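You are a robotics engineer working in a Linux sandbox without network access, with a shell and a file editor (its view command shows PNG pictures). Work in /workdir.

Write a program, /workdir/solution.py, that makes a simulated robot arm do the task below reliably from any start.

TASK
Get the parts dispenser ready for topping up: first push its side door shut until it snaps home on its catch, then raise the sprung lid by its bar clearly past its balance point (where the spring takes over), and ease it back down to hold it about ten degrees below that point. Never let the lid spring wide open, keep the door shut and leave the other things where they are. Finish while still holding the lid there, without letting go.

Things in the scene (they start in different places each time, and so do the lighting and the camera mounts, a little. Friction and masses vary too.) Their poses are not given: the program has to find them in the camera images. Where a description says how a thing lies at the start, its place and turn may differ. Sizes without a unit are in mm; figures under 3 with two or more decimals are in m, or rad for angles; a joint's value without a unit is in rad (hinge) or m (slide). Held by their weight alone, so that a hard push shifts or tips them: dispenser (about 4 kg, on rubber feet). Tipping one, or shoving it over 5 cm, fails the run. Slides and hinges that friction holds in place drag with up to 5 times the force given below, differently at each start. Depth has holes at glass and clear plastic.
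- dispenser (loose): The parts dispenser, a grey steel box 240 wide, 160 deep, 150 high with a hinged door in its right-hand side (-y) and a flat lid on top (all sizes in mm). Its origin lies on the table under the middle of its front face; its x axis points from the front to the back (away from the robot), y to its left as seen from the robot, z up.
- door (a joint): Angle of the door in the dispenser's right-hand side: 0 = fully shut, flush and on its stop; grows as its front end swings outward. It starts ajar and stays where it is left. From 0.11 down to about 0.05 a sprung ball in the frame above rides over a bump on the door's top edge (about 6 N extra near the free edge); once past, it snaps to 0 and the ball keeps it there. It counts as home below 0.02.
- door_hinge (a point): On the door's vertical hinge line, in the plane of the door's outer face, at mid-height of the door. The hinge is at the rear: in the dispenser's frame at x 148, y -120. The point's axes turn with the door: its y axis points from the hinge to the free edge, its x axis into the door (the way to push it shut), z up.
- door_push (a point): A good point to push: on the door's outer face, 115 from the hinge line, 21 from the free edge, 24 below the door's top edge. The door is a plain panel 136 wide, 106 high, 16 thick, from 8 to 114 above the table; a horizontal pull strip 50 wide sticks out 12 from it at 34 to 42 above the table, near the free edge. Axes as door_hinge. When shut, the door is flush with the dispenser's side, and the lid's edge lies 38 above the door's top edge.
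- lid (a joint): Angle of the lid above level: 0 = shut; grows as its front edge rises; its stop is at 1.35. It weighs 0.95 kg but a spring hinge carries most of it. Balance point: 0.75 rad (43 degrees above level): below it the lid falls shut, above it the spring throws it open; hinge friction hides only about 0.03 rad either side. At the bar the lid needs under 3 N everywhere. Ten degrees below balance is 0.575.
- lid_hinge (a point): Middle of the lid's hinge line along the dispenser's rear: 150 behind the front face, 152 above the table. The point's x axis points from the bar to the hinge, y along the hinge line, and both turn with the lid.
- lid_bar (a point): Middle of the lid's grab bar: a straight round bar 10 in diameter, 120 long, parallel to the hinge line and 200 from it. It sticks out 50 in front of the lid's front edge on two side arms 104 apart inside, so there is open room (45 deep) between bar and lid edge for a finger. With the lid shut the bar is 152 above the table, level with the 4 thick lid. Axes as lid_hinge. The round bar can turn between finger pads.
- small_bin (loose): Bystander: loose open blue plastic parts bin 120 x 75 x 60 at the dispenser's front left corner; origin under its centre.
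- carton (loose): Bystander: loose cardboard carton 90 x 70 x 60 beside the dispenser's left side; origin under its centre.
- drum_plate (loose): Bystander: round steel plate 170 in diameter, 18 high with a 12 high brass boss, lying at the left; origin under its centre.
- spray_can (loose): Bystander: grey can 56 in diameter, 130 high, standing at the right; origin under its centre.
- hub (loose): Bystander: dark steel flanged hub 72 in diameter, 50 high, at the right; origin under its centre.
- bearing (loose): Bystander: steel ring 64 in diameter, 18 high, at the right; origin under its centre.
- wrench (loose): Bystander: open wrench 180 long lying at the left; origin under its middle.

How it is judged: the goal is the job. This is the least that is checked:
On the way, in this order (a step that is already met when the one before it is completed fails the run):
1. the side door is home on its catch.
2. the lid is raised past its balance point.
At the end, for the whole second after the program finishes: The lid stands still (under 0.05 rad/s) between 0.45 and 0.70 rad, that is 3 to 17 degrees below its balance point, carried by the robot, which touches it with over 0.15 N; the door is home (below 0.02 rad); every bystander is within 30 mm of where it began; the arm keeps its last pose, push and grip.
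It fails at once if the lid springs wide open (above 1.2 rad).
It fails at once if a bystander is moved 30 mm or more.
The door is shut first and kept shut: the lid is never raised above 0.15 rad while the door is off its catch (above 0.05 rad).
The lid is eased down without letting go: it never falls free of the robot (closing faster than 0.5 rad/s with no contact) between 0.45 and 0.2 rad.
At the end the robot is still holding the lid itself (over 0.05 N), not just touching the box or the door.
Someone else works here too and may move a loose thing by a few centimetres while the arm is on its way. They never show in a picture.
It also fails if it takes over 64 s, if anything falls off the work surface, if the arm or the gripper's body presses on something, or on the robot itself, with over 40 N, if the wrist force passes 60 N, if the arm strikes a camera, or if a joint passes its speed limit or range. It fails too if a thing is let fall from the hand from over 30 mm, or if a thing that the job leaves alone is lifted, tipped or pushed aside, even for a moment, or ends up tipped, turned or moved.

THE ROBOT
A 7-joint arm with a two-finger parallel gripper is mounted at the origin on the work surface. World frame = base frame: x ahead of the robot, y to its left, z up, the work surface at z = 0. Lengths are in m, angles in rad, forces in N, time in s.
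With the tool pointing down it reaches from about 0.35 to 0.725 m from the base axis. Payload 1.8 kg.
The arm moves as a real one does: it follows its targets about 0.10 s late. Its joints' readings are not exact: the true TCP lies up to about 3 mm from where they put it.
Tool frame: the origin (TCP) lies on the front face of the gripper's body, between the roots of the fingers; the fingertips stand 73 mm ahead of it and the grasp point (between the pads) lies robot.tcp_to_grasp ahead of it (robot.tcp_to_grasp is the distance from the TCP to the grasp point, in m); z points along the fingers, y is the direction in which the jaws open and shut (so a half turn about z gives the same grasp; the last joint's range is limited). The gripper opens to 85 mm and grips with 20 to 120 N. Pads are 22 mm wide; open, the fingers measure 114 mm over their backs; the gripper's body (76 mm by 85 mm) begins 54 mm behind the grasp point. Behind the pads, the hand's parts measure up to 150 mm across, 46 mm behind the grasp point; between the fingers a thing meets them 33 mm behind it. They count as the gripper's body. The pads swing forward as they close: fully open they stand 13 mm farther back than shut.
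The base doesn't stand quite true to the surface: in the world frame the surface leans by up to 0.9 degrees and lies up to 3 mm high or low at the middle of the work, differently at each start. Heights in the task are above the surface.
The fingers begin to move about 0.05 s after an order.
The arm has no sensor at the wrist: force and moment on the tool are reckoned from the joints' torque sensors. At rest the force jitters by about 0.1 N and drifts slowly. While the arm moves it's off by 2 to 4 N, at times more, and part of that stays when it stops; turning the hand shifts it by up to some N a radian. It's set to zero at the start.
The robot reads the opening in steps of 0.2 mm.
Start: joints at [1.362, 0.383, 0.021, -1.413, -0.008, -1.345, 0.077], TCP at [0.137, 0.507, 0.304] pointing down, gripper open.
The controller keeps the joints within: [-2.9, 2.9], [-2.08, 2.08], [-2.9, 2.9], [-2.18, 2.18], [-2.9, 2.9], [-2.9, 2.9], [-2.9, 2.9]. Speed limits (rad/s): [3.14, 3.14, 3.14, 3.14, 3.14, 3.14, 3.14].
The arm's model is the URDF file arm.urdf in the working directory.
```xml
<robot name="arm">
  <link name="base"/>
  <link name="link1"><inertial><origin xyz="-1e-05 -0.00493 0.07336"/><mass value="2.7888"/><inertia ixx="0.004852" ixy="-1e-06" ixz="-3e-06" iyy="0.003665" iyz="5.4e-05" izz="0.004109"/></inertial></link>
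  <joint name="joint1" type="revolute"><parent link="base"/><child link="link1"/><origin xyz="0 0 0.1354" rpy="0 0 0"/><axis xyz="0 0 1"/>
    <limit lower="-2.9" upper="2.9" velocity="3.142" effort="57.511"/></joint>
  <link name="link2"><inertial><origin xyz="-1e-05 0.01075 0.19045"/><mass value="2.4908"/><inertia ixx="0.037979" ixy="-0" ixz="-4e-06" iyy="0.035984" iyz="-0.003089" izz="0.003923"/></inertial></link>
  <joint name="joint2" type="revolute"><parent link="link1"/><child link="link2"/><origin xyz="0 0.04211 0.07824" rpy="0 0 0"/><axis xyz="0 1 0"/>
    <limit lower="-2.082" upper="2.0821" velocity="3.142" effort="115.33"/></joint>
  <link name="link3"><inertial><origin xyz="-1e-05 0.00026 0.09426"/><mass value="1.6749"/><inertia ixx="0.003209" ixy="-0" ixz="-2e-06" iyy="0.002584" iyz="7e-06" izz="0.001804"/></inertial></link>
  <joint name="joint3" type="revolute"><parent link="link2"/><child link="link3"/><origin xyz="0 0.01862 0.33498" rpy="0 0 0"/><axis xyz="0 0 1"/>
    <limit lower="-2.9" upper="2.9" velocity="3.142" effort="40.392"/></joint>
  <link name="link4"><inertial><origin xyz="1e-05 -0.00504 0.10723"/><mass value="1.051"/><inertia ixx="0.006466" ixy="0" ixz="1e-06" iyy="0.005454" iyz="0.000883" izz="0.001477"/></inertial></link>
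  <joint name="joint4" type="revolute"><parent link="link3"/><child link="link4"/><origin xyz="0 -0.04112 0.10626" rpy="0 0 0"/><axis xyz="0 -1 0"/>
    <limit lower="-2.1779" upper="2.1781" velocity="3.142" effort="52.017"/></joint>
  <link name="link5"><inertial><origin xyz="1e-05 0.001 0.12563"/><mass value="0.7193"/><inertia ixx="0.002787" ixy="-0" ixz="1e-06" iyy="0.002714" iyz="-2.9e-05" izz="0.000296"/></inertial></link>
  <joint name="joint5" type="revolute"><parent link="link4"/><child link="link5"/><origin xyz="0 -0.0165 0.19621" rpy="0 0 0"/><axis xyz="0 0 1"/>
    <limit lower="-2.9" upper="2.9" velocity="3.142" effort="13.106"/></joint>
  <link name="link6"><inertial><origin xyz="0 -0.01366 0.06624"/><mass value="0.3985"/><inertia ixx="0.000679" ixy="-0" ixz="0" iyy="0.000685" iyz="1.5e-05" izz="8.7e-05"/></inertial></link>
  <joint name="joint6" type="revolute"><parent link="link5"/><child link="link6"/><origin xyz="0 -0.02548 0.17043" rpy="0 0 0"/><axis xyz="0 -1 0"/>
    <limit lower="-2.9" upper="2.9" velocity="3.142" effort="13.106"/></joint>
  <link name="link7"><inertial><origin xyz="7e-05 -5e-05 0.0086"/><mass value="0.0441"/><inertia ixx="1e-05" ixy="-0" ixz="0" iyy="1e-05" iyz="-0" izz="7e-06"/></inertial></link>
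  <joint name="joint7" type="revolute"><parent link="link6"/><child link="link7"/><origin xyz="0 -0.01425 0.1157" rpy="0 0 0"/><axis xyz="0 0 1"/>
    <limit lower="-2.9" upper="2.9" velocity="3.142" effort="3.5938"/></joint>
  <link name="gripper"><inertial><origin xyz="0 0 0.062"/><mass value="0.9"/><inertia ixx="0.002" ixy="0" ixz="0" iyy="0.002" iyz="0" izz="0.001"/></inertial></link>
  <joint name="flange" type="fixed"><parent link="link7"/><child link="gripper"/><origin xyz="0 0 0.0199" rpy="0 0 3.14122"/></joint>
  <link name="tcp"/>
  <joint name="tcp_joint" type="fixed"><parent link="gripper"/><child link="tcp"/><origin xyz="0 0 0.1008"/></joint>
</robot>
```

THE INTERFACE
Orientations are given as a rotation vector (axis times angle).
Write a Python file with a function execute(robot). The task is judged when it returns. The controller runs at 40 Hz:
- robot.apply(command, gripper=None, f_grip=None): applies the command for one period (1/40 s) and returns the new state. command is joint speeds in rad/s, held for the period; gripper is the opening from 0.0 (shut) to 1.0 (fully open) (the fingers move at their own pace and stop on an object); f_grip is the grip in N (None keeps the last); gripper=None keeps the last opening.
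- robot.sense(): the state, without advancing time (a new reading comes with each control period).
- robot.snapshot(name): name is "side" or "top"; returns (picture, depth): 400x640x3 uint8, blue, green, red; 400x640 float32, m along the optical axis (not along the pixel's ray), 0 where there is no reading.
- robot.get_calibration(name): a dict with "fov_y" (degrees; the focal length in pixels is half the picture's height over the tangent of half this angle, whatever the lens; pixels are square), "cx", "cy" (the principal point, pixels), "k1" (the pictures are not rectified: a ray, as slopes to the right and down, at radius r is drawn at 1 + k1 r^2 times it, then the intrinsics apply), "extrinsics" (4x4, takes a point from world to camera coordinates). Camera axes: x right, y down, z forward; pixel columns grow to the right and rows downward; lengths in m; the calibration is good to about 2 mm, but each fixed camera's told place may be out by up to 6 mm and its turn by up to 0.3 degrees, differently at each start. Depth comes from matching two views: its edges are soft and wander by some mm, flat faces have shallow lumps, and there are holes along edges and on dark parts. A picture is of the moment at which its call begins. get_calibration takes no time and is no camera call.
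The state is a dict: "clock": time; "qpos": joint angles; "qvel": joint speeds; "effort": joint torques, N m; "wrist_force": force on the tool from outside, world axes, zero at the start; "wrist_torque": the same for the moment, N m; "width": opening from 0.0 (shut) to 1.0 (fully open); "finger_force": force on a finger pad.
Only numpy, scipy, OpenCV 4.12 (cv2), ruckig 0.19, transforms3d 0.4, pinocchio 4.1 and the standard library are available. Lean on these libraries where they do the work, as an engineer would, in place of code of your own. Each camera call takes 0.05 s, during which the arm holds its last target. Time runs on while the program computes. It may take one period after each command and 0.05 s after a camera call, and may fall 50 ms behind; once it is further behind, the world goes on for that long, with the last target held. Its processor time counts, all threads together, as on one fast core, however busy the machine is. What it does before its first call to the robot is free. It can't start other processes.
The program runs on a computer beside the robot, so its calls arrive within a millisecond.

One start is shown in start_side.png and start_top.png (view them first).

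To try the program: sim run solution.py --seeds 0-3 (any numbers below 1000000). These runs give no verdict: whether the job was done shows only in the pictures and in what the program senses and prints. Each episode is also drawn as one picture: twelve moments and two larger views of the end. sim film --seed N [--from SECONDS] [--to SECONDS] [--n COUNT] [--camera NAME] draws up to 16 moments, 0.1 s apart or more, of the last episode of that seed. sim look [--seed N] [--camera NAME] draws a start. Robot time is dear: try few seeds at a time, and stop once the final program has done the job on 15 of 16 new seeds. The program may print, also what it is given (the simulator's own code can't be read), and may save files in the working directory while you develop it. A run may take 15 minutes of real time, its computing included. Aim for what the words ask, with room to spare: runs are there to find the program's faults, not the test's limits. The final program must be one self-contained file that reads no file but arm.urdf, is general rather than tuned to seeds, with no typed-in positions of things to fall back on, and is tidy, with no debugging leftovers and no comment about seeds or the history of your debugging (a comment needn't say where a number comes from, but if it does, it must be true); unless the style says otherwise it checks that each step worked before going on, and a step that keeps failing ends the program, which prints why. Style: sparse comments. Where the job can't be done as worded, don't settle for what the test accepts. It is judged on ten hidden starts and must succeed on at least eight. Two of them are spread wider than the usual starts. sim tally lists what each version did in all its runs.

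View /workdir/start_side.png

View /workdir/start_top.png

```bash
cd /workdir; ls -la; cat arm.urdf | head -80; sim --help; nproc; python3 -c "import numpy, scipy, cv2; print(numpy.__version__, scipy.__version__, cv2.__version__)"
```

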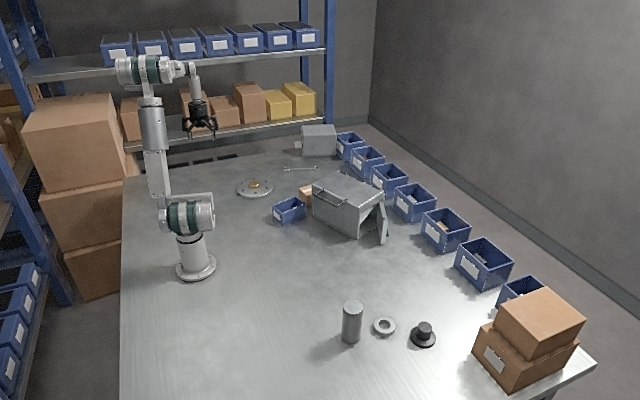

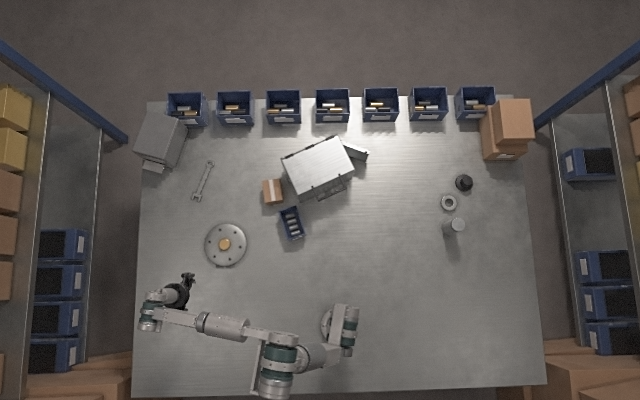

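```text
total 712
drwxr-xr-x  3 agent agent   4096 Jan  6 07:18 .
drwxr-xr-x 23 root  root    4096 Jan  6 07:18 ..
-rw-r--r--  1 agent agent   3451 Jan  1  1970 arm.urdf
drwxr-xr-x  2 agent agent   4096 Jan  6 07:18 pics
-rw-r--r--  1 agent agent 377545 Jan  1  1970 start_side.png
-rw-r--r--  1 agent agent 327937 Jan  1  1970 start_top.png
<robot name="arm">
  <link name="base"/>
  <link name="link1"><inertial><origin xyz="-1e-05 -0.00493 0.07336"/><mass value="2.7888"/><inertia ixx="0.004852" ixy="-1e-06" ixz="-3e-06" iyy="0.003665" iyz="5.4e-05" izz="0.004109"/></inertial></link>
  <joint name="joint1" type="revolute"><parent link="base"/><child link="link1"/><origin xyz="0 0 0.1354" rpy="0 0 0"/><axis xyz="0 0 1"/>
    <limit lower="-2.9" upper="2.9" velocity="3.142" effort="57.511"/></joint>
  <link name="link2"><inertial><origin xyz="-1e-05 0.01075 0.19045"/><mass value="2.4908"/><inertia ixx="0.037979" ixy="-0" ixz="-4e-06" iyy="0.035984" iyz="-0.003089" izz="0.003923"/></inertial></link>
  <joint name="joint2" type="revolute"><parent link="link1"/><child link="link2"/><origin xyz="0 0.04211 0.07824" rpy="0 0 0"/><axis xyz="0 1 0"/>
    <limit lower="-2.082" upper="2.0821" velocity="3.142" effort="115.33"/></joint>
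  <link name="link3"><inertial><origin xyz="-1e-05 0.00026 0.09426"/><mass value="1.6749"/><inertia ixx="0.003209" ixy="-0" ixz="-2e-06" iyy="0.002584" iyz="7e-06" izz="0.001804"/></inertial></link>
  <joint name="joint3" type="revolute"><parent link="link2"/><child link="link3"/><origin xyz="0 0.01862 0.33498" rpy="0 0 0"/><axis xyz="0 0 1"/>
    <limit lower="-2.9" upper="2.9" velocity="3.142" effort="40.392"/></joint>
  <link name="link4"><inertial><origin xyz="1e-05 -0.00504 0.10723"/><mass value="1.051"/><inertia ixx="0.006466" ixy="0" ixz="1e-06" iyy="0.005454" iyz="0.000883" izz="0.001477"/></inertial></link>
  <joint name="joint4" type="revolute"><parent link="link3"/><child link="link4"/><origin xyz="0 -0.04112 0.10626" rpy="0 0 0"/><axis xyz="0 -1 0"/>
    <limit lower="-2.1779" upper="2.1781" velocity="3.142" effort="52.017"/></joint>
  <link name="link5"><inertial><origin xyz="1e-05 0.001 0.12563"/><mass value="0.7193"/><inertia ixx="0.002787" ixy="-0" ixz="1e-06" iyy="0.002714" iyz="-2.9e-05" izz="0.000296"/></inertial></link>
  <joint name="joint5" type="revolute"><parent link="link4"/><child link="link5"/><origin xyz="0 -0.0165 0.19621" rpy="0 0 0"/><axis xyz="0 0 1"/>
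    <limit lower="-2.9" upper="2.9" velocity="3.142" effort="13.106"/></joint>
  <link name="link6"><inertial><origin xyz="0 -0.01366 0.06624"/><mass value="0.3985"/><inertia ixx="0.000679" ixy="-0" ixz="0" iyy="0.000685" iyz="1.5e-05" izz="8.7e-05"/></inertial></link>
  <joint name="joint6" type="revolute"><parent link="link5"/><child link="link6"/><origin xyz="0 -0.02548 0.17043" rpy="0 0 0"/><axis xyz="0 -1 0"/>
    <limit lower="-2.9" upper="2.9" velocity="3.142" effort="13.106"/></joint>
  <link name="link7"><inertial><origin xyz="7e-05 -5e-05 0.0086"/><mass value="0.0441"/><inertia ixx="1e-05" ixy="-0" ixz="0" iyy="1e-05" iyz="-0" izz="7e-06"/></inertial></link>
  <joint name="joint7" type="revolute"><parent link="link6"/><child link="link7"/><origin xyz="0 -0.01425 0.1157" rpy="0 0 0"/><axis xyz="0 0 1"/>
    <limit lower="-2.9" upper="2.9" velocity="3.142" effort="3.5938"/></joint>
  <link name="gripper"><inertial><origin xyz="0 0 0.062"/><mass value="0.9"/><inertia ixx="0.002" ixy="0" ixz="0" iyy="0.002" iyz="0" izz="0.001"/></inertial></link>
  <joint name="flange" type="fixed"><parent link="link7"/><child link="gripper"/><origin xyz="0 0 0.0199" rpy="0 0 3.14122"/></joint>
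  <link name="tcp"/>
  <joint name="tcp_joint" type="fixed"><parent link="gripper"/><child link="tcp"/><origin xyz="0 0 0.1008"/></joint>
</robot>usage: sim [-h] {run,look,film,tally} ...

positional arguments:
  {run,look,film,tally}

options:
  -h, --help            show this help message and exit
4
2.3.5 1.16.1 4.12.0
```

```bash
cd /workdir; sim run --help; sim look --help; sim film --help; sim tally --help; ls pics
mkdir -p dev data
cat > dev/grab.py <<'E'
import numpy as np, pickle, time, os
def execute(robot):
    d={}
    for n in ("side","top"):
        d[n]=[robot.snapshot(n) for _ in range(3)]
        d[n+"_cal"]=robot.get_calibration(n)
    d["s"]=robot.sense()
    print(robot.tcp_to_grasp, d["s"], d["top_cal"], d["side_cal"], [a for a in dir(robot) if not a.startswith('_')], os.getcwd())
    i=0
    while os.path.exists(f"data/g{i}.pkl"): i+=1
    pickle.dump(d,open(f"data/g{i}.pkl","wb"))
    print(i)
E
sim run dev/grab.py --seeds 0-0; ls data pics
```

```text
usage: sim run [-h] [--seeds SEEDS] [--film] program

positional arguments:
  program

options:
  -h, --help     show this help message and exit
  --seeds SEEDS
  --film
usage: sim look [-h] [--seed SEED] [--camera CAMERA]

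options:
  -h, --help       show this help message and exit
  --seed SEED
  --camera CAMERA
usage: sim film [-h] [--seed SEED] [--from START] [--to STOP] [--n N]
                [--camera CAMERA]

options:
  -h, --help       show this help message and exit
  --seed SEED
  --from START
  --to STOP
  --n N
  --camera CAMERA
usage: sim tally [-h] [program]

positional arguments:
  program

options:
  -h, --help  show this help message and exit
seed 0: ran (1.6 s)
  peaks (forces smoothed over 0.04 s; joint_speed as a share of its limit): {'wrist_N': 0.48, 'joint_speed': 0.02}
  printed:
    0.0539 {'clock': 0.3, 'qpos': array([ 1.36430908,  0.3890179 ,  0.02581164, -1.41731192, -0.00141995,
           -1.34220209,  0.07389117]), 'qvel': array([ 0.00408319, -0.00078713, -0.0019724 , -0.00313758, -0.0101448 ,
           -0.00316276,  0.00013811]), 'effort': array([ -0.24605215, -17.60791058,  -0.94565185,   7.63665274,
            -0.36984734,   0.04573363,   0.03580537]), 'wrist_force': array([-0.1433925 , -0.70514813,  0.170694  ]), 'wrist_torque': array([-0.11638966,  0.02300685,  0.02759072]), 'finger_force': 0.0, 'width': 1.0007142857142857} {'fov_y': 51.929220818975125, 'cx': 321.90213684111717, 'cy': 201.2691398628595, 'k1': -0.029963301860203614, 'extrinsics': array([[-0.00729013, -0.99994398, -0.00767394,  0.04623115],
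           [-0.98118824,  0.00863348, -0.19286029,  0.48923181],
           [ 0.19291574,  0.0061236 , -0.98119622,  1.59257709],
           [ 0.        ,  0.        ,  0.        ,  1.        ]])} {'fov_y': 55.44455886619992, 'cx': 316.3795194570429, 'cy': 206.78164028505333, 'k1': -0.03782922663282664, 'extrinsics': array([[ 0.92225292, -0.38657012,  0.0036191 , -0.42462601],
           [-0.20516727, -0.49736582, -0.84293157,  0.21512035],
           [ 0.32765218,  0.77665358, -0.53800861,  1.30759912],
           [ 0.        ,  0.        ,  0.        ,  1.        ]])} ['Unreachable', 'apply', 'get_calibration', 'sense', 'snapshot', 'tcp_to_grasp'] /workdir
    0
1 run
data:
g0.pkl

pics:
```

```bash
cd /workdir; sim run dev/grab.py --seeds 1-11 | grep -E "^seed|^    [0-9]+$"; ls data pics . ; sim look --seed 1
```

```text
seed 1: ran (1.6 s)
    3
seed 2: ran (1.6 s)
    4
seed 3: ran (1.6 s)
    2
seed 4: ran (1.6 s)
    1
seed 5: ran (1.6 s)
    5
seed 6: ran (1.6 s)
    6
seed 7: ran (1.6 s)
    7
seed 8: ran (1.6 s)
    8
seed 9: ran (1.6 s)
    9
seed 10: ran (1.6 s)
    10
seed 11: ran (1.6 s)
    11
.:
arm.urdf
data
dev
pics
start_side.png
start_top.png

data:
g0.pkl
g1.pkl
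g10.pkl
g11.pkl
g2.pkl
g3.pkl
g4.pkl
g5.pkl
g6.pkl
g7.pkl
g8.pkl
g9.pkl

pics:
picture: /workdir/pics/look_1.png
```

```bash
cd /workdir; cat > dev/mont.py <<'E'
import pickle, numpy as np, cv2
T=[];S=[]
for i in range(12):
    d=pickle.load(open(f"data/g{i}.pkl","rb"))
    T.append(cv2.resize(d["top"][0][0][80:280,200:460],None,fx=1.8,fy=1.8,interpolation=cv2.INTER_CUBIC))
    S.append(cv2.resize(d["side"][0][0][110:310,220:480],None,fx=1.8,fy=1.8,interpolation=cv2.INTER_CUBIC))
for n,L in (("T",T),("S",S)):
    cv2.imwrite(f"pics/m{n}.png",np.vstack([np.hstack(L[r*4:r*4+4]) for r in range(3)]))
E
python3 dev/mont.py
```

View /workdir/pics/mT.png

View /workdir/pics/mS.png

View /workdir/pics/look_1.png

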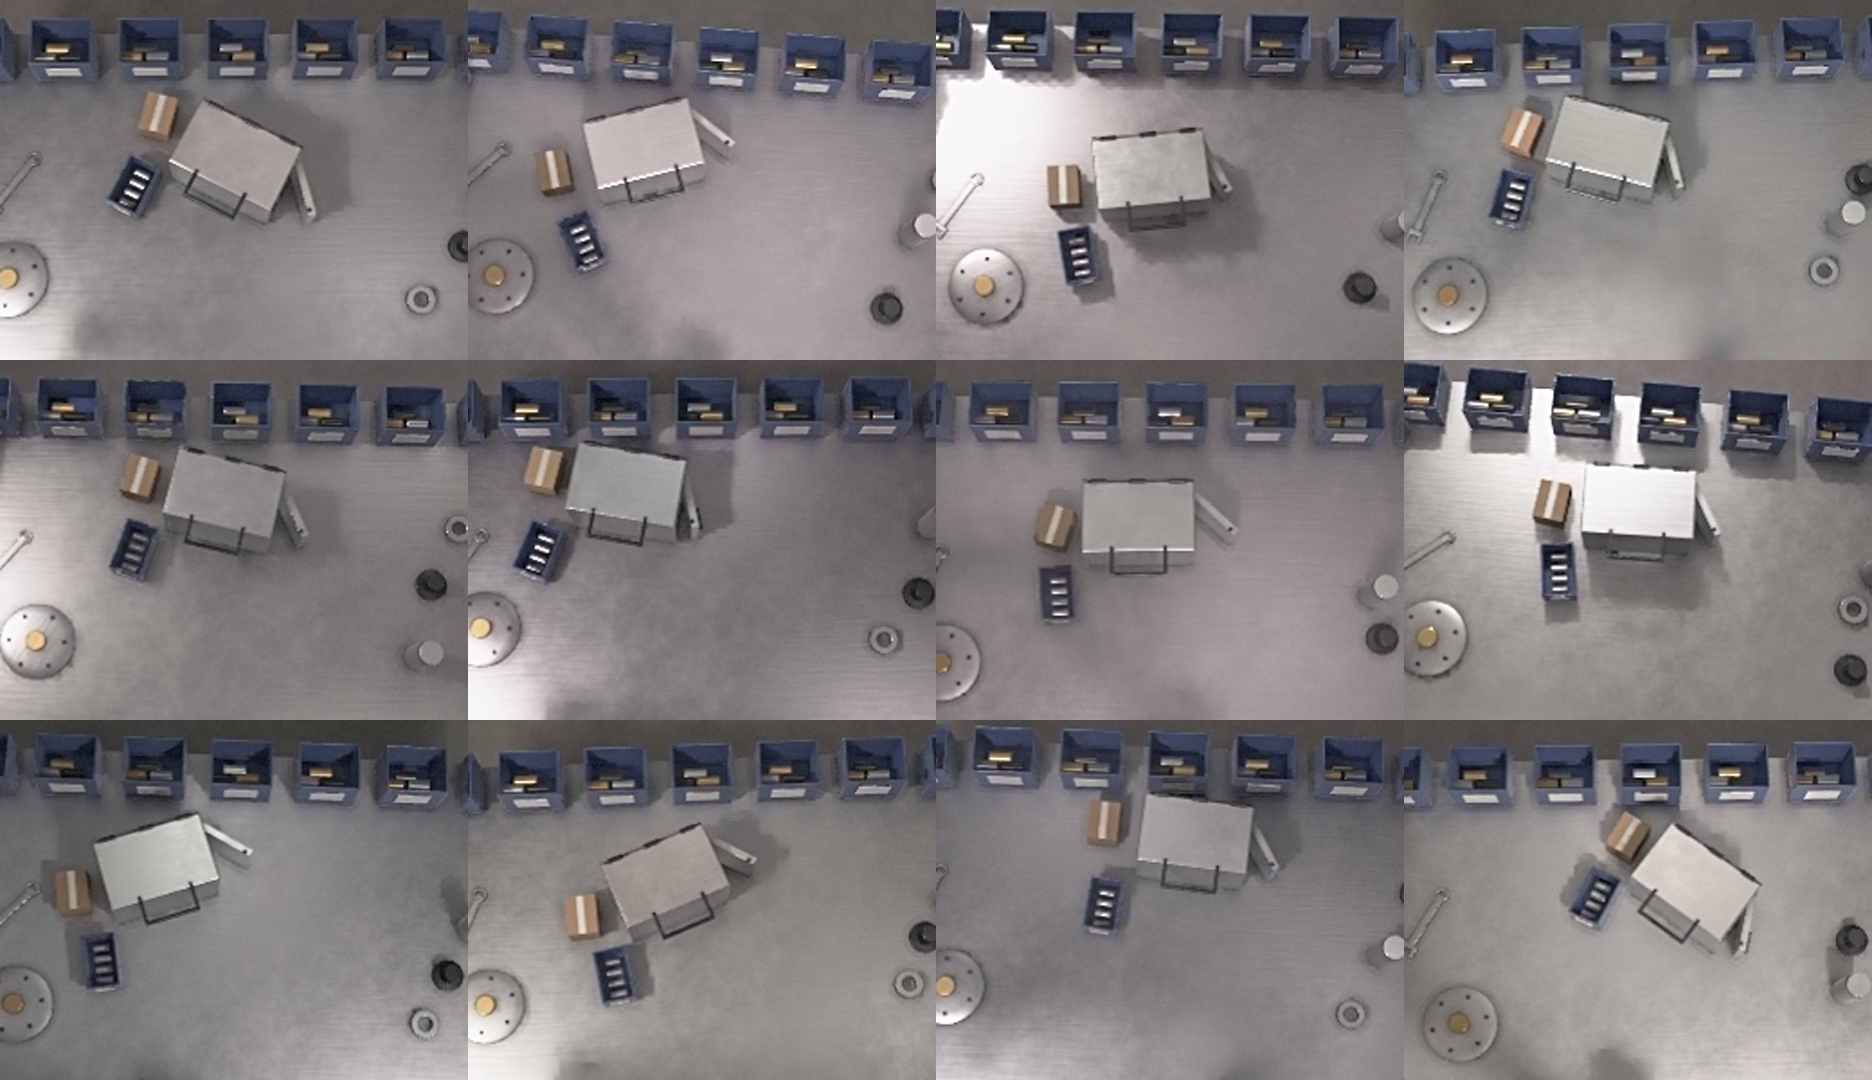

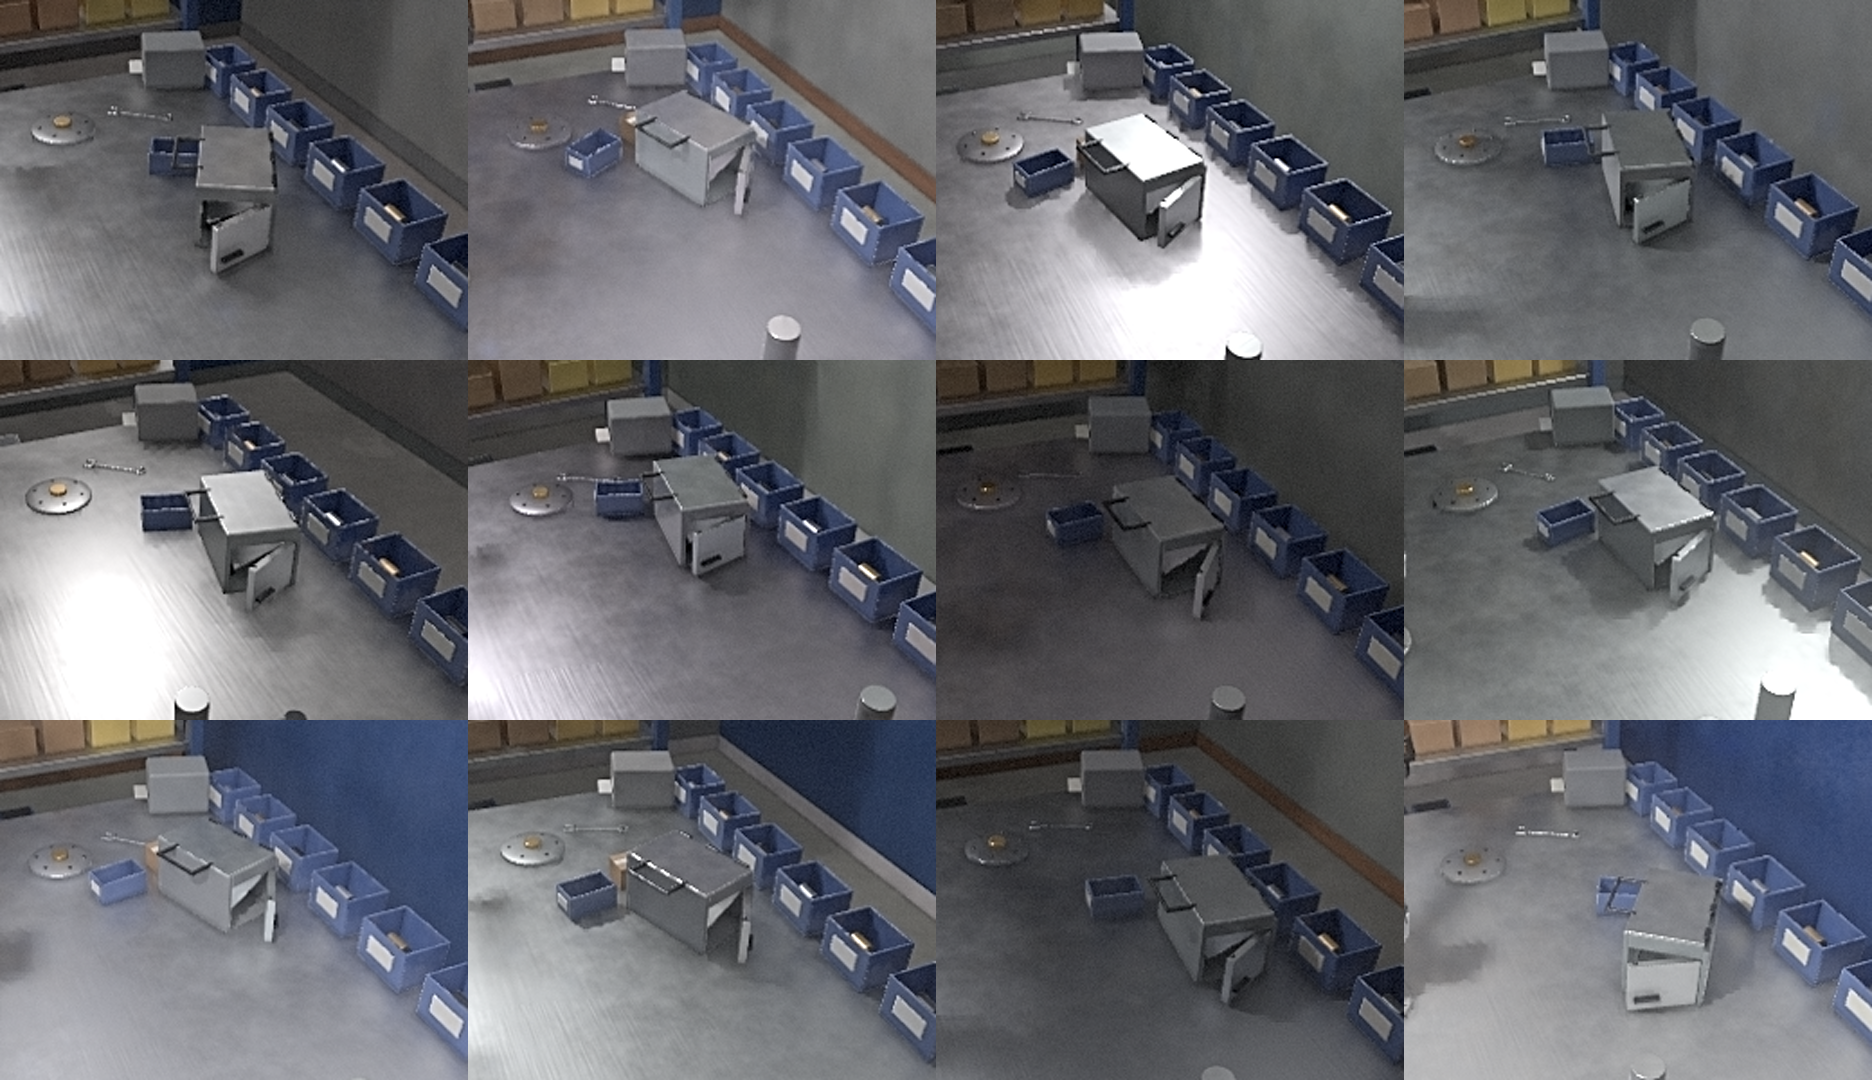

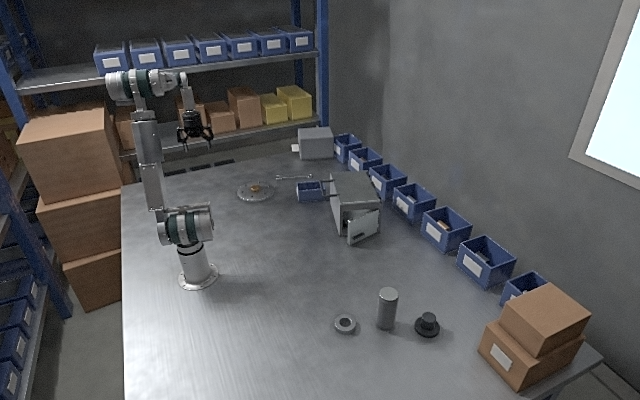

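```bash
cd /workdir; cat > dev/pc.py <<'E'
import pickle, numpy as np, cv2
def cloud(depth,cal):
    h,w=depth.shape
    f=h/2/np.tan(np.radians(cal["fov_y"])/2)
    u,v=np.meshgrid(np.arange(w),np.arange(h))
    xd=(u-cal["cx"])/f; yd=(v-cal["cy"])/f
    x,y=xd.copy(),yd.copy()
    for _ in range(5):
        s=1+cal["k1"]*(x*x+y*y); x=xd/s;y=yd/s
    P=np.stack([x*depth,y*depth,depth],-1)
    E=np.array(cal["extrinsics"])
    return (P-E[:3,3])@E[:3,:3]
if __name__=="__main__":
    rows=[]
    for n,sl in (("top",np.s_[90:230,250:410]),("side",np.s_[140:280,280:440])):
      for k in range(2):
        L=[]
        for i in range(k*4,k*4+4):
            d=pickle.load(open(f"data/g{i}.pkl","rb"))
            D=d[n][0][1];P=cloud(D,d[n+"_cal"])
            im=cv2.applyColorMap(np.clip((P[...,2]+.02)/.2*255,0,255).astype(np.uint8),cv2.COLORMAP_TURBO);im[D==0]=0
            L.append(cv2.resize(im[sl],None,fx=3,fy=3,interpolation=cv2.INTER_NEAREST))
            D2=d[n][1][1];m=(D>0)&(D2>0)
            print(n,i,np.std((D-D2)[sl][m[sl]]),np.median(abs(D-D2)[sl][m[sl]]), np.linalg.inv(d[n+"_cal"]["extrinsics"])[:3,3])
        rows.append(np.hstack(L))
    cv2.imwrite("pics/d.png",np.vstack(rows))
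E
python3 dev/pc.py
```

View /workdir/pics/d.png

```text
top 0 0.007151585 0.0044026375 [0.17313235 0.03225247 1.65733878]
top 1 0.008478234 0.004691243 [0.17107645 0.04800999 1.68486218]
top 2 0.0069146855 0.0044454336 [0.15465788 0.04956944 1.67512624]
top 3 0.00789371 0.0046735406 [0.17604054 0.05804153 1.67941222]
top 4 0.0074925115 0.0045124292 [0.16218935 0.05612802 1.6797891 ]
top 5 0.0071983435 0.004465997 [0.16561157 0.04702423 1.66609312]
top 6 0.007875928 0.0044814944 [0.2101864  0.03814569 1.67446815]
top 7 0.007949152 0.0044339895 [0.1403342  0.02702605 1.65872141]
side 0 0.012120575 0.0043610334 [ 0.00731053 -1.07270576  0.88636808]
side 1 0.010433014 0.0043656826 [ 0.03046021 -1.07562661  0.93177971]
side 2 0.0082942685 0.004212022 [-0.02657116 -1.04523986  0.87925945]
side 3 0.008170104 0.0041826963 [ 0.01796167 -1.0501896   0.91381907]
side 4 0.011028119 0.0043050647 [ 4.90574598e-04 -1.05660495e+00  9.15778132e-01]
side 5 0.012279847 0.0045003295 [-0.0100751  -1.0659147   0.89771215]
side 6 0.00862016 0.0043150187 [ 0.01694929 -1.06707619  0.91057937]
side 7 0.010839963 0.0042603016 [-0.01772136 -1.08055811  0.89765012]
```

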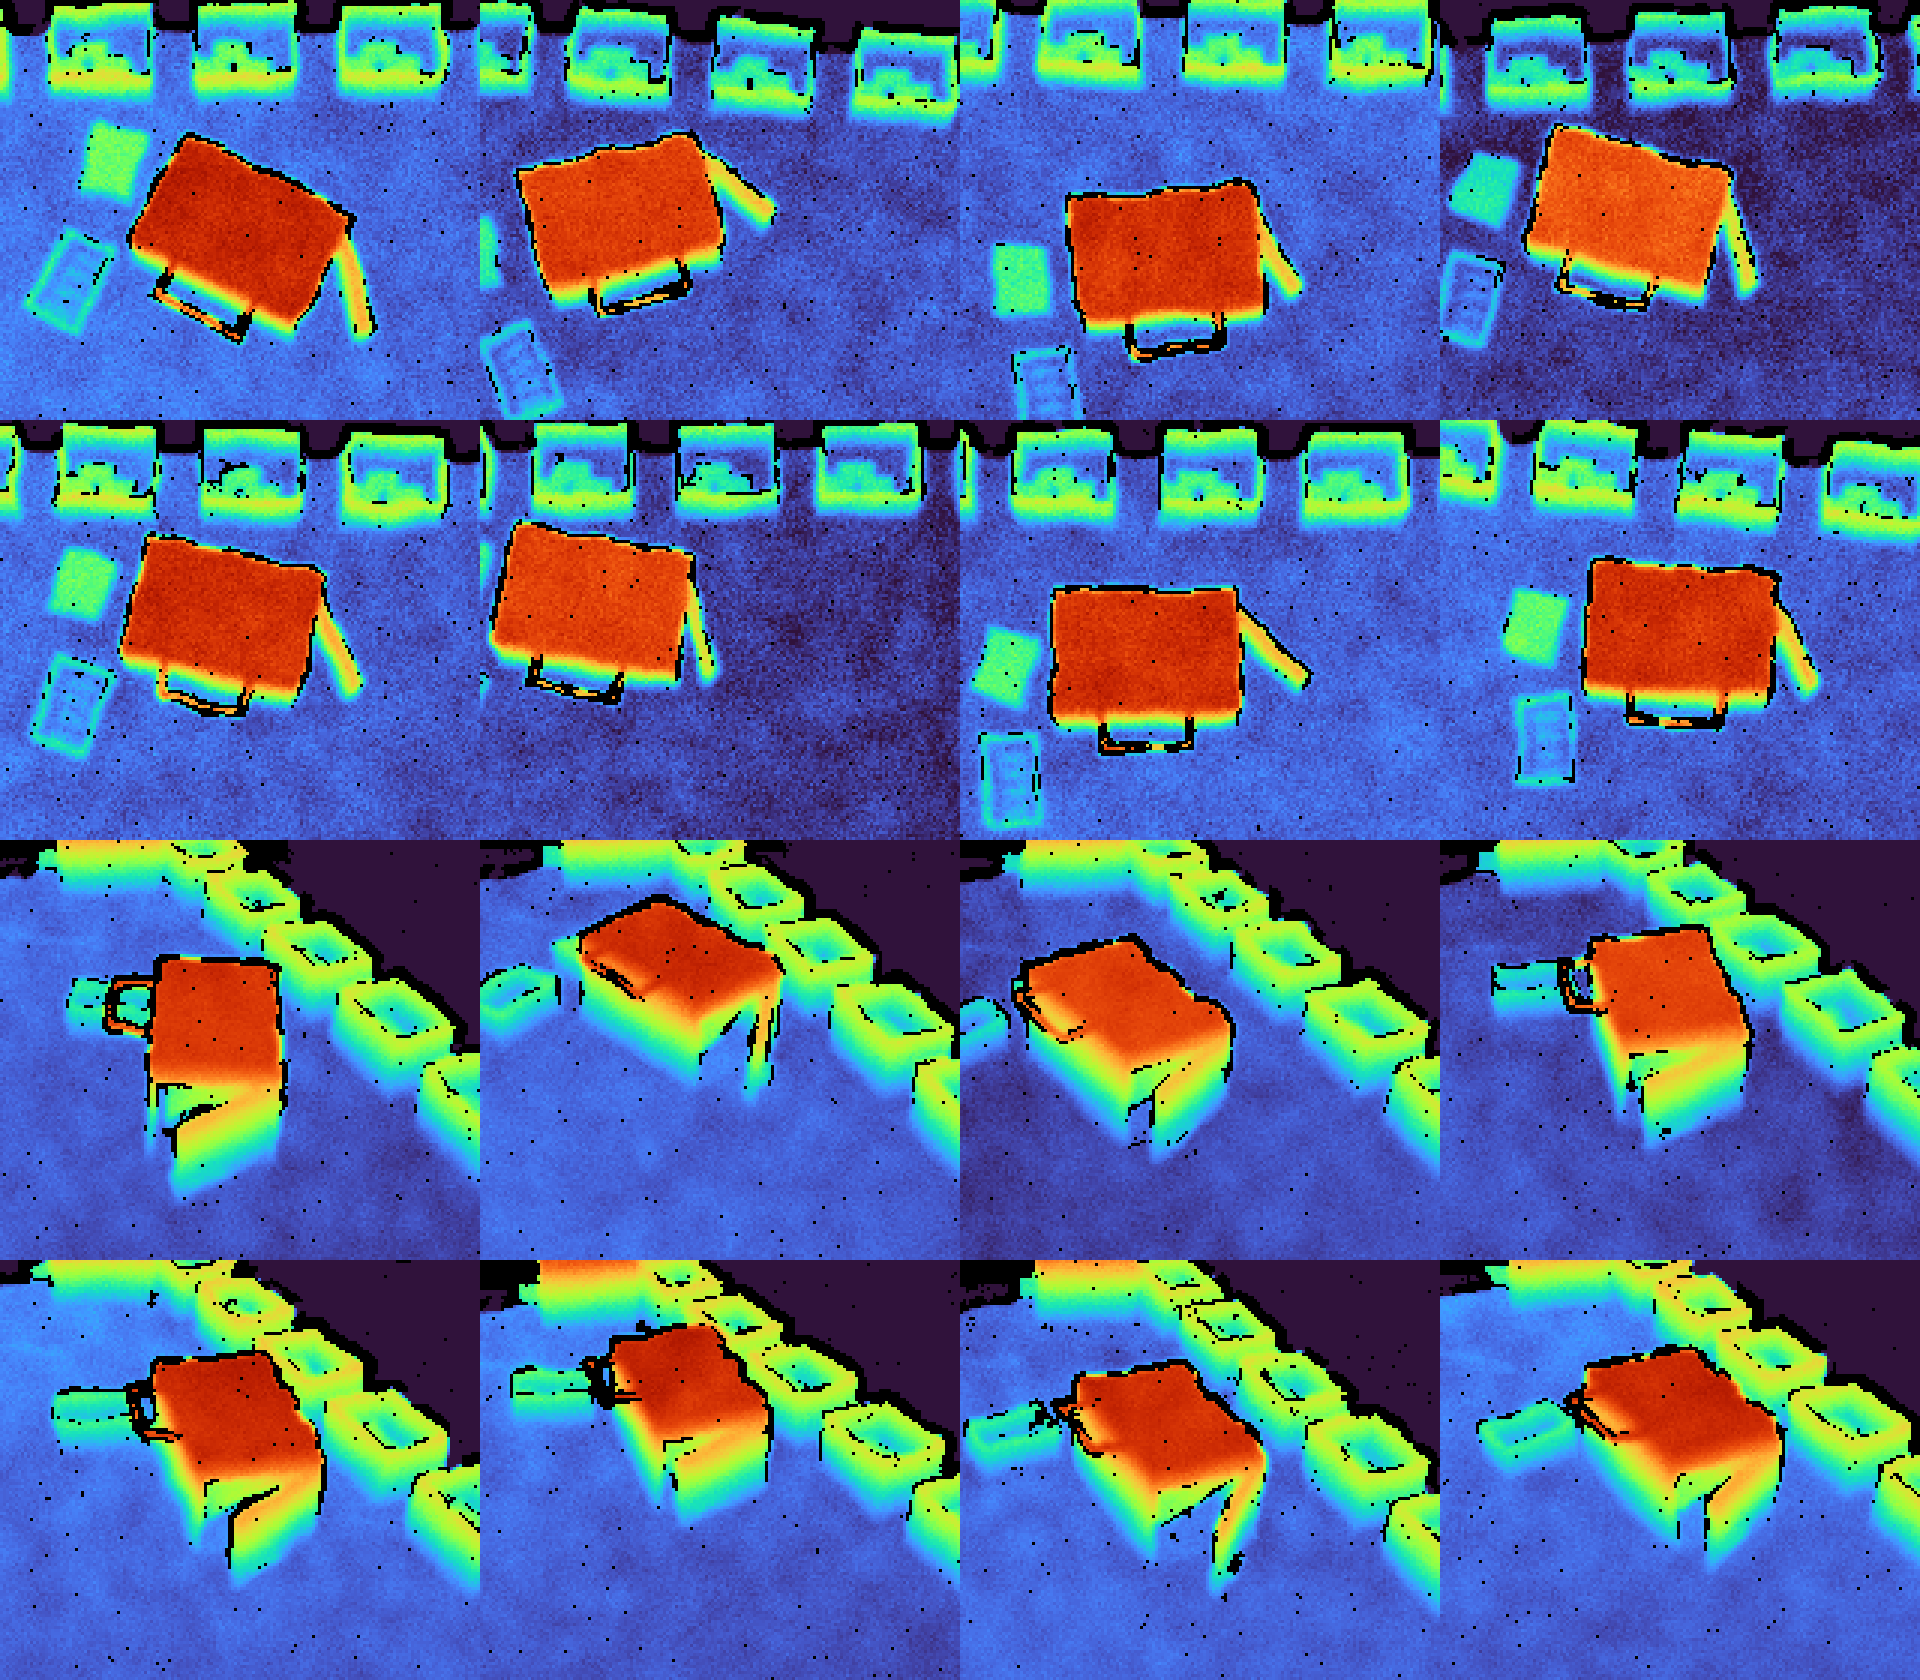

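```bash
cd /workdir; cat > dev/vis.py <<'E'
import numpy as np, cv2
from scipy.optimize import minimize

BOX_DEPTH, BOX_HALF_WIDTH, LID_TOP = 0.160, 0.120, 0.154
DOOR_HINGE = np.array([0.148, -0.120])
DOOR_WIDTH, DOOR_THICK, DOOR_TOP = 0.136, 0.016, 0.114

def rot2(a):
    return np.array([[np.cos(a), -np.sin(a)], [np.sin(a), np.cos(a)]])

class Camera:
    def __init__(self, cal, shape=(400, 640)):
        focal = shape[0] / 2 / np.tan(np.radians(cal["fov_y"]) / 2)
        u, v = np.meshgrid(np.arange(shape[1]), np.arange(shape[0]))
        drawn = np.stack([u - cal["cx"], v - cal["cy"]], -1) / focal
        slope = drawn
        for _ in range(4):
            slope = drawn / (1 + cal["k1"] * (slope ** 2).sum(-1, keepdims=True))
        pose = np.linalg.inv(cal["extrinsics"])
        self.eye = pose[:3, 3]
        rays = np.dstack([slope, np.ones(shape)]) @ pose[:3, :3].T
        at = self.eye + rays * ((0.08 - self.eye[2]) / np.minimum(rays[..., 2:], -1e-3))
        self.mask = (at[..., 0] > 0.2) & (at[..., 0] < 1.0) & (np.abs(at[..., 1]) < 0.6)
        self.rays = rays[self.mask]
        self.plane=None
        self.cal=cal; self.focal=focal

    def view(self, depths):
        stack = np.array([d[self.mask] for d in depths])
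        count = (stack > 0).sum(0)
        ok = count > len(depths) / 2
        depth = (stack.sum(0) / np.maximum(count, 1))[ok]
        rays = self.rays[ok]
        if self.plane is None:
            self.scale=1
            for _ in range(2):
                p = self.eye + rays * depth[:, None]*self.scale
                p = p[(p[:, 0] < 0.8) & (np.abs(p[:, 2]) < 0.05)][::3]
                A = np.c_[p[:, :2] - (0.55,0), np.ones(len(p))]
                keep = np.ones(len(p), bool)
                for tol in (0.02, 0.012, 0.008, 0.008):
                    c = np.linalg.lstsq(A[keep], p[keep, 2], rcond=None)[0]
                    keep = np.abs(A @ c - p[:, 2]) < tol
                if self.scale==1: self.off=c[2]
                self.scale *= self.eye[2] / (self.eye[2] - c[2])
            self.plane=c
        p = self.eye + rays * depth[:, None]*self.scale
        p[:, 2] -= (p[:, :2]-(0.55,0)) @ self.plane[:2]
        eye=self.eye.copy(); eye[2]-=(eye[:2]-(0.55,0))@self.plane[:2]
        return eye,p

def crossing(eye,p,h):
    return eye[:2] + (p[:, :2] - eye[:2]) * ((eye[2] - h) / (eye[2] - p[:, 2:]))

def lid_votes(eye,p):
    p=p[p[:,2]<LID_TOP+0.02]
    return crossing(eye,p,LID_TOP), np.clip((p[:,2]-(LID_TOP-0.016))/0.008,-1,1)

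def coarse(xy,w,cell=0.008):
    lo=np.array([0.1,-0.6]); n=150
    ij=((xy-lo)/cell).astype(int); ok=((ij>=0)&(ij<n)).all(1)
    k=ij[ok,0]*n+ij[ok,1]
    g=(np.bincount(k,w[ok],n*n)/np.maximum(np.bincount(k,minlength=n*n),1)).reshape(n,n).astype(np.float32)
    o=np.stack(np.meshgrid(*[np.arange(-22,23)*cell]*2,indexing="ij"),-1)
    best=(-1e9,)
    for yaw in np.arange(-1.3,1.31,0.1):
        l=np.abs(o@rot2(yaw))-(BOX_DEPTH/2,BOX_HALF_WIDTH)
        d=l.max(-1)
        ker=np.where(d<0,1,np.where(d<0.025,-0.5,0)).astype(np.float32)
        s=cv2.filter2D(g,-1,ker,borderType=cv2.BORDER_CONSTANT)
        i=np.unravel_index(s.argmax(),s.shape)
        if s[i]>best[0]: best=(s[i],lo+(np.array(i)+.5)*cell,yaw)
    return np.r_[best[1],best[2]],best[0]

def fine(xy,w,x0,size=False):
    near=np.abs(np.max(np.abs((xy-x0[:2])@rot2(x0[2]))-(BOX_DEPTH/2,BOX_HALF_WIDTH),1))<0.03
    xy,w=xy[near],w[near]
    def cost(v):
        half=np.array([BOX_DEPTH/2,BOX_HALF_WIDTH])+(v[3:5]*0.01 if size else 0)
        d=np.abs((xy-x0[:2]-v[:2]*0.01)@rot2(x0[2]+v[2]*0.1))-half
        inside=(0.5-0.5*np.tanh(d/0.004)).prod(1)
        return ((2*inside-1-w)**2).sum()
    r=minimize(cost,np.zeros(5 if size else 3),method="BFGS")
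    return x0+r.x[:3]*(0.01,0.01,0.1), r.x[3:]*20, r.fun/len(w)

def door(eye,p,pose):
    R=rot2(pose[2]); org=pose[:2]-R@(BOX_DEPTH/2,0)
    q=(p[:,:2]-org)@R-DOOR_HINGE
    r=np.hypot(*q.T)
    m=(r>0.06)&(r<0.14)&(q[:,1]<0.005)&(p[:,2]>0.08)&(p[:,2]<0.125)
    return np.arctan2(-q[m,1],-q[m,0]), r[m],p[m,2]

if __name__=="__main__":
    import pickle,time
    T=[]
    for i in range(12):
        d=pickle.load(open(f"data/g{i}.pkl","rb")); res={}
        for n in ("top","side"):
            c=Camera(d[n+"_cal"]); t=time.time()
            eye,p=c.view([s[1] for s in d[n]])
            xy,w=lid_votes(eye,p); x0,s=coarse(xy,w); x,_,f=fine(xy,w,x0); t=time.time()-t;xs,sz,_=fine(xy,w,x0,True)
            res[n]=x
            one=[fine(*lid_votes(*c.view([s[1]])),x0)[0] for s in d[n]]
            a,r,z=door(eye,p,x)
            print(i,n,np.round(x,4),"s%.0f f%.2f"%(s,f),np.round(sz,1),"off %.4f"%c.off,np.round(np.degrees(c.plane[:2]),2),"sd",np.round(np.std(one,0)*1e3,1),"door %.2f n%d"%(np.median(a),len(a)),"lidz %.4f"%np.median(p[(p[:,2]>.14)&(p[:,2]<.17)&(np.hypot(*(p[:,:2]-x[:2]).T)<.07),2]),"t%.2f"%t)
        print("    diff",np.round((res["top"]-res["side"])*1e3,1))
E
OMP_NUM_THREADS=1 python3 dev/vis.py
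```

```text
0 top [ 0.6086  0.0107 -0.4788] s692 f0.08 [-5.6 -4.7] off 0.0066 [-0.1  0.6] sd [ 0.5  0.3 11.5] door 0.61 n98 lidz 0.1544 t0.06
0 side [ 0.5962 -0.0054 -0.4891] s643 f0.24 [-7.5 22.3] off -0.0003 [-0.28  0.7 ] sd [1.2 0.6 4.2] door 0.60 n167 lidz 0.1541 t0.05
    diff [12.4 16.1 10.3]
1 top [0.6295 0.1683 0.3416] s671 f0.10 [-5.9 -8.2] off -0.0020 [-0.63 -0.16] sd [0.5 0.9 6.4] door 0.55 n144 lidz 0.1544 t0.06
1 side [0.6267 0.1607 0.3239] s630 f0.19 [12.7  7.4] off 0.0033 [-0.6   0.12] sd [0.1 0.8 6.6] door 2.27 n148 lidz 0.1560 t0.05
    diff [ 2.8  7.6 17.7]
2 top [0.5548 0.0845 0.1066] s701 f0.09 [-4.4 -7.8] off 0.0007 [0.84 0.03] sd [0.3 0.8 7.9] door 0.33 n103 lidz 0.1549 t0.06
2 side [0.5482 0.0585 0.1202] s666 f0.12 [4.6 5.5] off -0.0043 [0.89 0.06] sd [ 0.6  0.4 10.7] door 0.24 n118 lidz 0.1531 t0.05
    diff [  6.6  26.  -13.6]
3 top [ 0.638   0.0911 -0.2987] s658 f0.09 [-5.7 -8.9] off -0.0098 [-0.79  0.2 ] sd [0.6 1.1 2.6] door 0.41 n92 lidz 0.1527 t0.08
3 side [ 0.6371  0.051  -0.2825] s661 f0.13 [-2.8 12.2] off -0.0044 [-0.85  0.02] sd [0.4 0.2 1.3] door 0.29 n172 lidz 0.1529 t0.05
    diff [  0.9  40.1 -16.2]
4 top [ 0.6619  0.0399 -0.2216] s683 f0.08 [-3.3 -9.1] off 0.0018 [0.3  0.66] sd [1.1 1.6 6.4] door 0.54 n102 lidz 0.1549 t0.08
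4 side [ 0.6565  0.0306 -0.2373] s663 f0.18 [ 2.9 16.5] off 0.0051 [0.42 0.78] sd [0.6 0.5 2.5] door 0.52 n131 lidz 0.1540 t0.05
    diff [ 5.3  9.3 15.7]
5 top [ 0.6653  0.1756 -0.1902] s684 f0.09 [-1.5 -8.8] off -0.0076 [-0.04  0.77] sd [0.3 1.1 4.3] door 0.30 n110 lidz 0.1543 t0.06
5 side [ 0.6639  0.1667 -0.1943] s639 f0.23 [ 2.4 27.9] off 0.0016 [0.03 0.97] sd [0.3 1.1 5.3] door 0.26 n158 lidz 0.1559 t0.05
    diff [1.4 8.9 4.1]
6 top [0.6101 0.0784 0.0351] s695 f0.10 [-5.7 -8.6] off 0.0034 [-0.63 -0.1 ] sd [0.7 1.4 8. ] door 0.66 n96 lidz 0.1541 t0.06
6 side [0.6122 0.0739 0.0119] s668 f0.24 [ 8.6 16.8] off 0.0033 [-0.37  0.15] sd [0.2 1.1 8.6] door 0.73 n76 lidz 0.1545 t0.05
    diff [-2.1  4.6 23.2]
7 top [0.6324 0.0492 0.0377] s702 f0.09 [-3.8 -9.1] off 0.0009 [0.53 0.66] sd [ 0.6  1.8 11.6] door 0.40 n102 lidz 0.1534 t0.05
7 side [0.629  0.0404 0.012 ] s669 f0.22 [ 8.1 13.9] off 0.0040 [0.37 0.76] sd [0.8 1.2 9. ] door 0.38 n124 lidz 0.1556 t0.05
    diff [ 3.4  8.8 25.7]
8 top [0.6322 0.1795 0.3294] s671 f0.09 [-6.  -7.3] off 0.0019 [-0.39 -0.04] sd [0.8 1.3 6.4] door 0.71 n158 lidz 0.1537 t0.06
8 side [0.6238 0.1542 0.332 ] s648 f0.20 [6.4 7.7] off -0.0046 [-0.39 -0.09] sd [ 0.8  0.3 10.3] door 2.25 n133 lidz 0.1548 t0.05
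    diff [ 8.4 25.3 -2.6]
9 top [0.6192 0.097  0.3738] s658 f0.11 [ -5.1 -10.5] off -0.0015 [-0.55 -0.33] sd [1.1 0.8 6.2] door 0.64 n181 lidz 0.1533 t0.06
9 side [0.6013 0.0813 0.3614] s644 f0.20 [11.1  7.8] off -0.0026 [-0.73  0.07] sd [0.8 0.8 9.3] door 2.42 n129 lidz 0.1538 t0.05
    diff [17.9 15.7 12.3]
10 top [ 0.682  -0.0372 -0.1209] s675 f0.11 [-6.2 -9.1] off -0.0017 [-0.63  0.53] sd [0.3 0.1 4.7] door 0.54 n148 lidz 0.1537 t0.06
10 side [ 0.6808 -0.0413 -0.0856] s672 f0.16 [ 4.4 11.6] off 0.0064 [-0.76  0.65] sd [ 0.6  0.8 12.4] door 0.50 n216 lidz 0.1555 t0.07
    diff [  1.2   4.1 -35.3]
11 top [ 0.5868 -0.0857 -0.6535] s685 f0.08 [-3.9 -8.9] off -0.0024 [ 0.12 -0.33] sd [0.4 0.6 7.4] door 0.34 n97 lidz 0.1535 t0.08
11 side [ 0.5913 -0.0976 -0.6459] s666 f0.13 [-4.4 16.2] off 0.0026 [ 0.29 -0.1 ] sd [0.1 0.3 9.9] door 0.26 n225 lidz 0.1557 t0.06
    diff [-4.5 11.9 -7.6]
```

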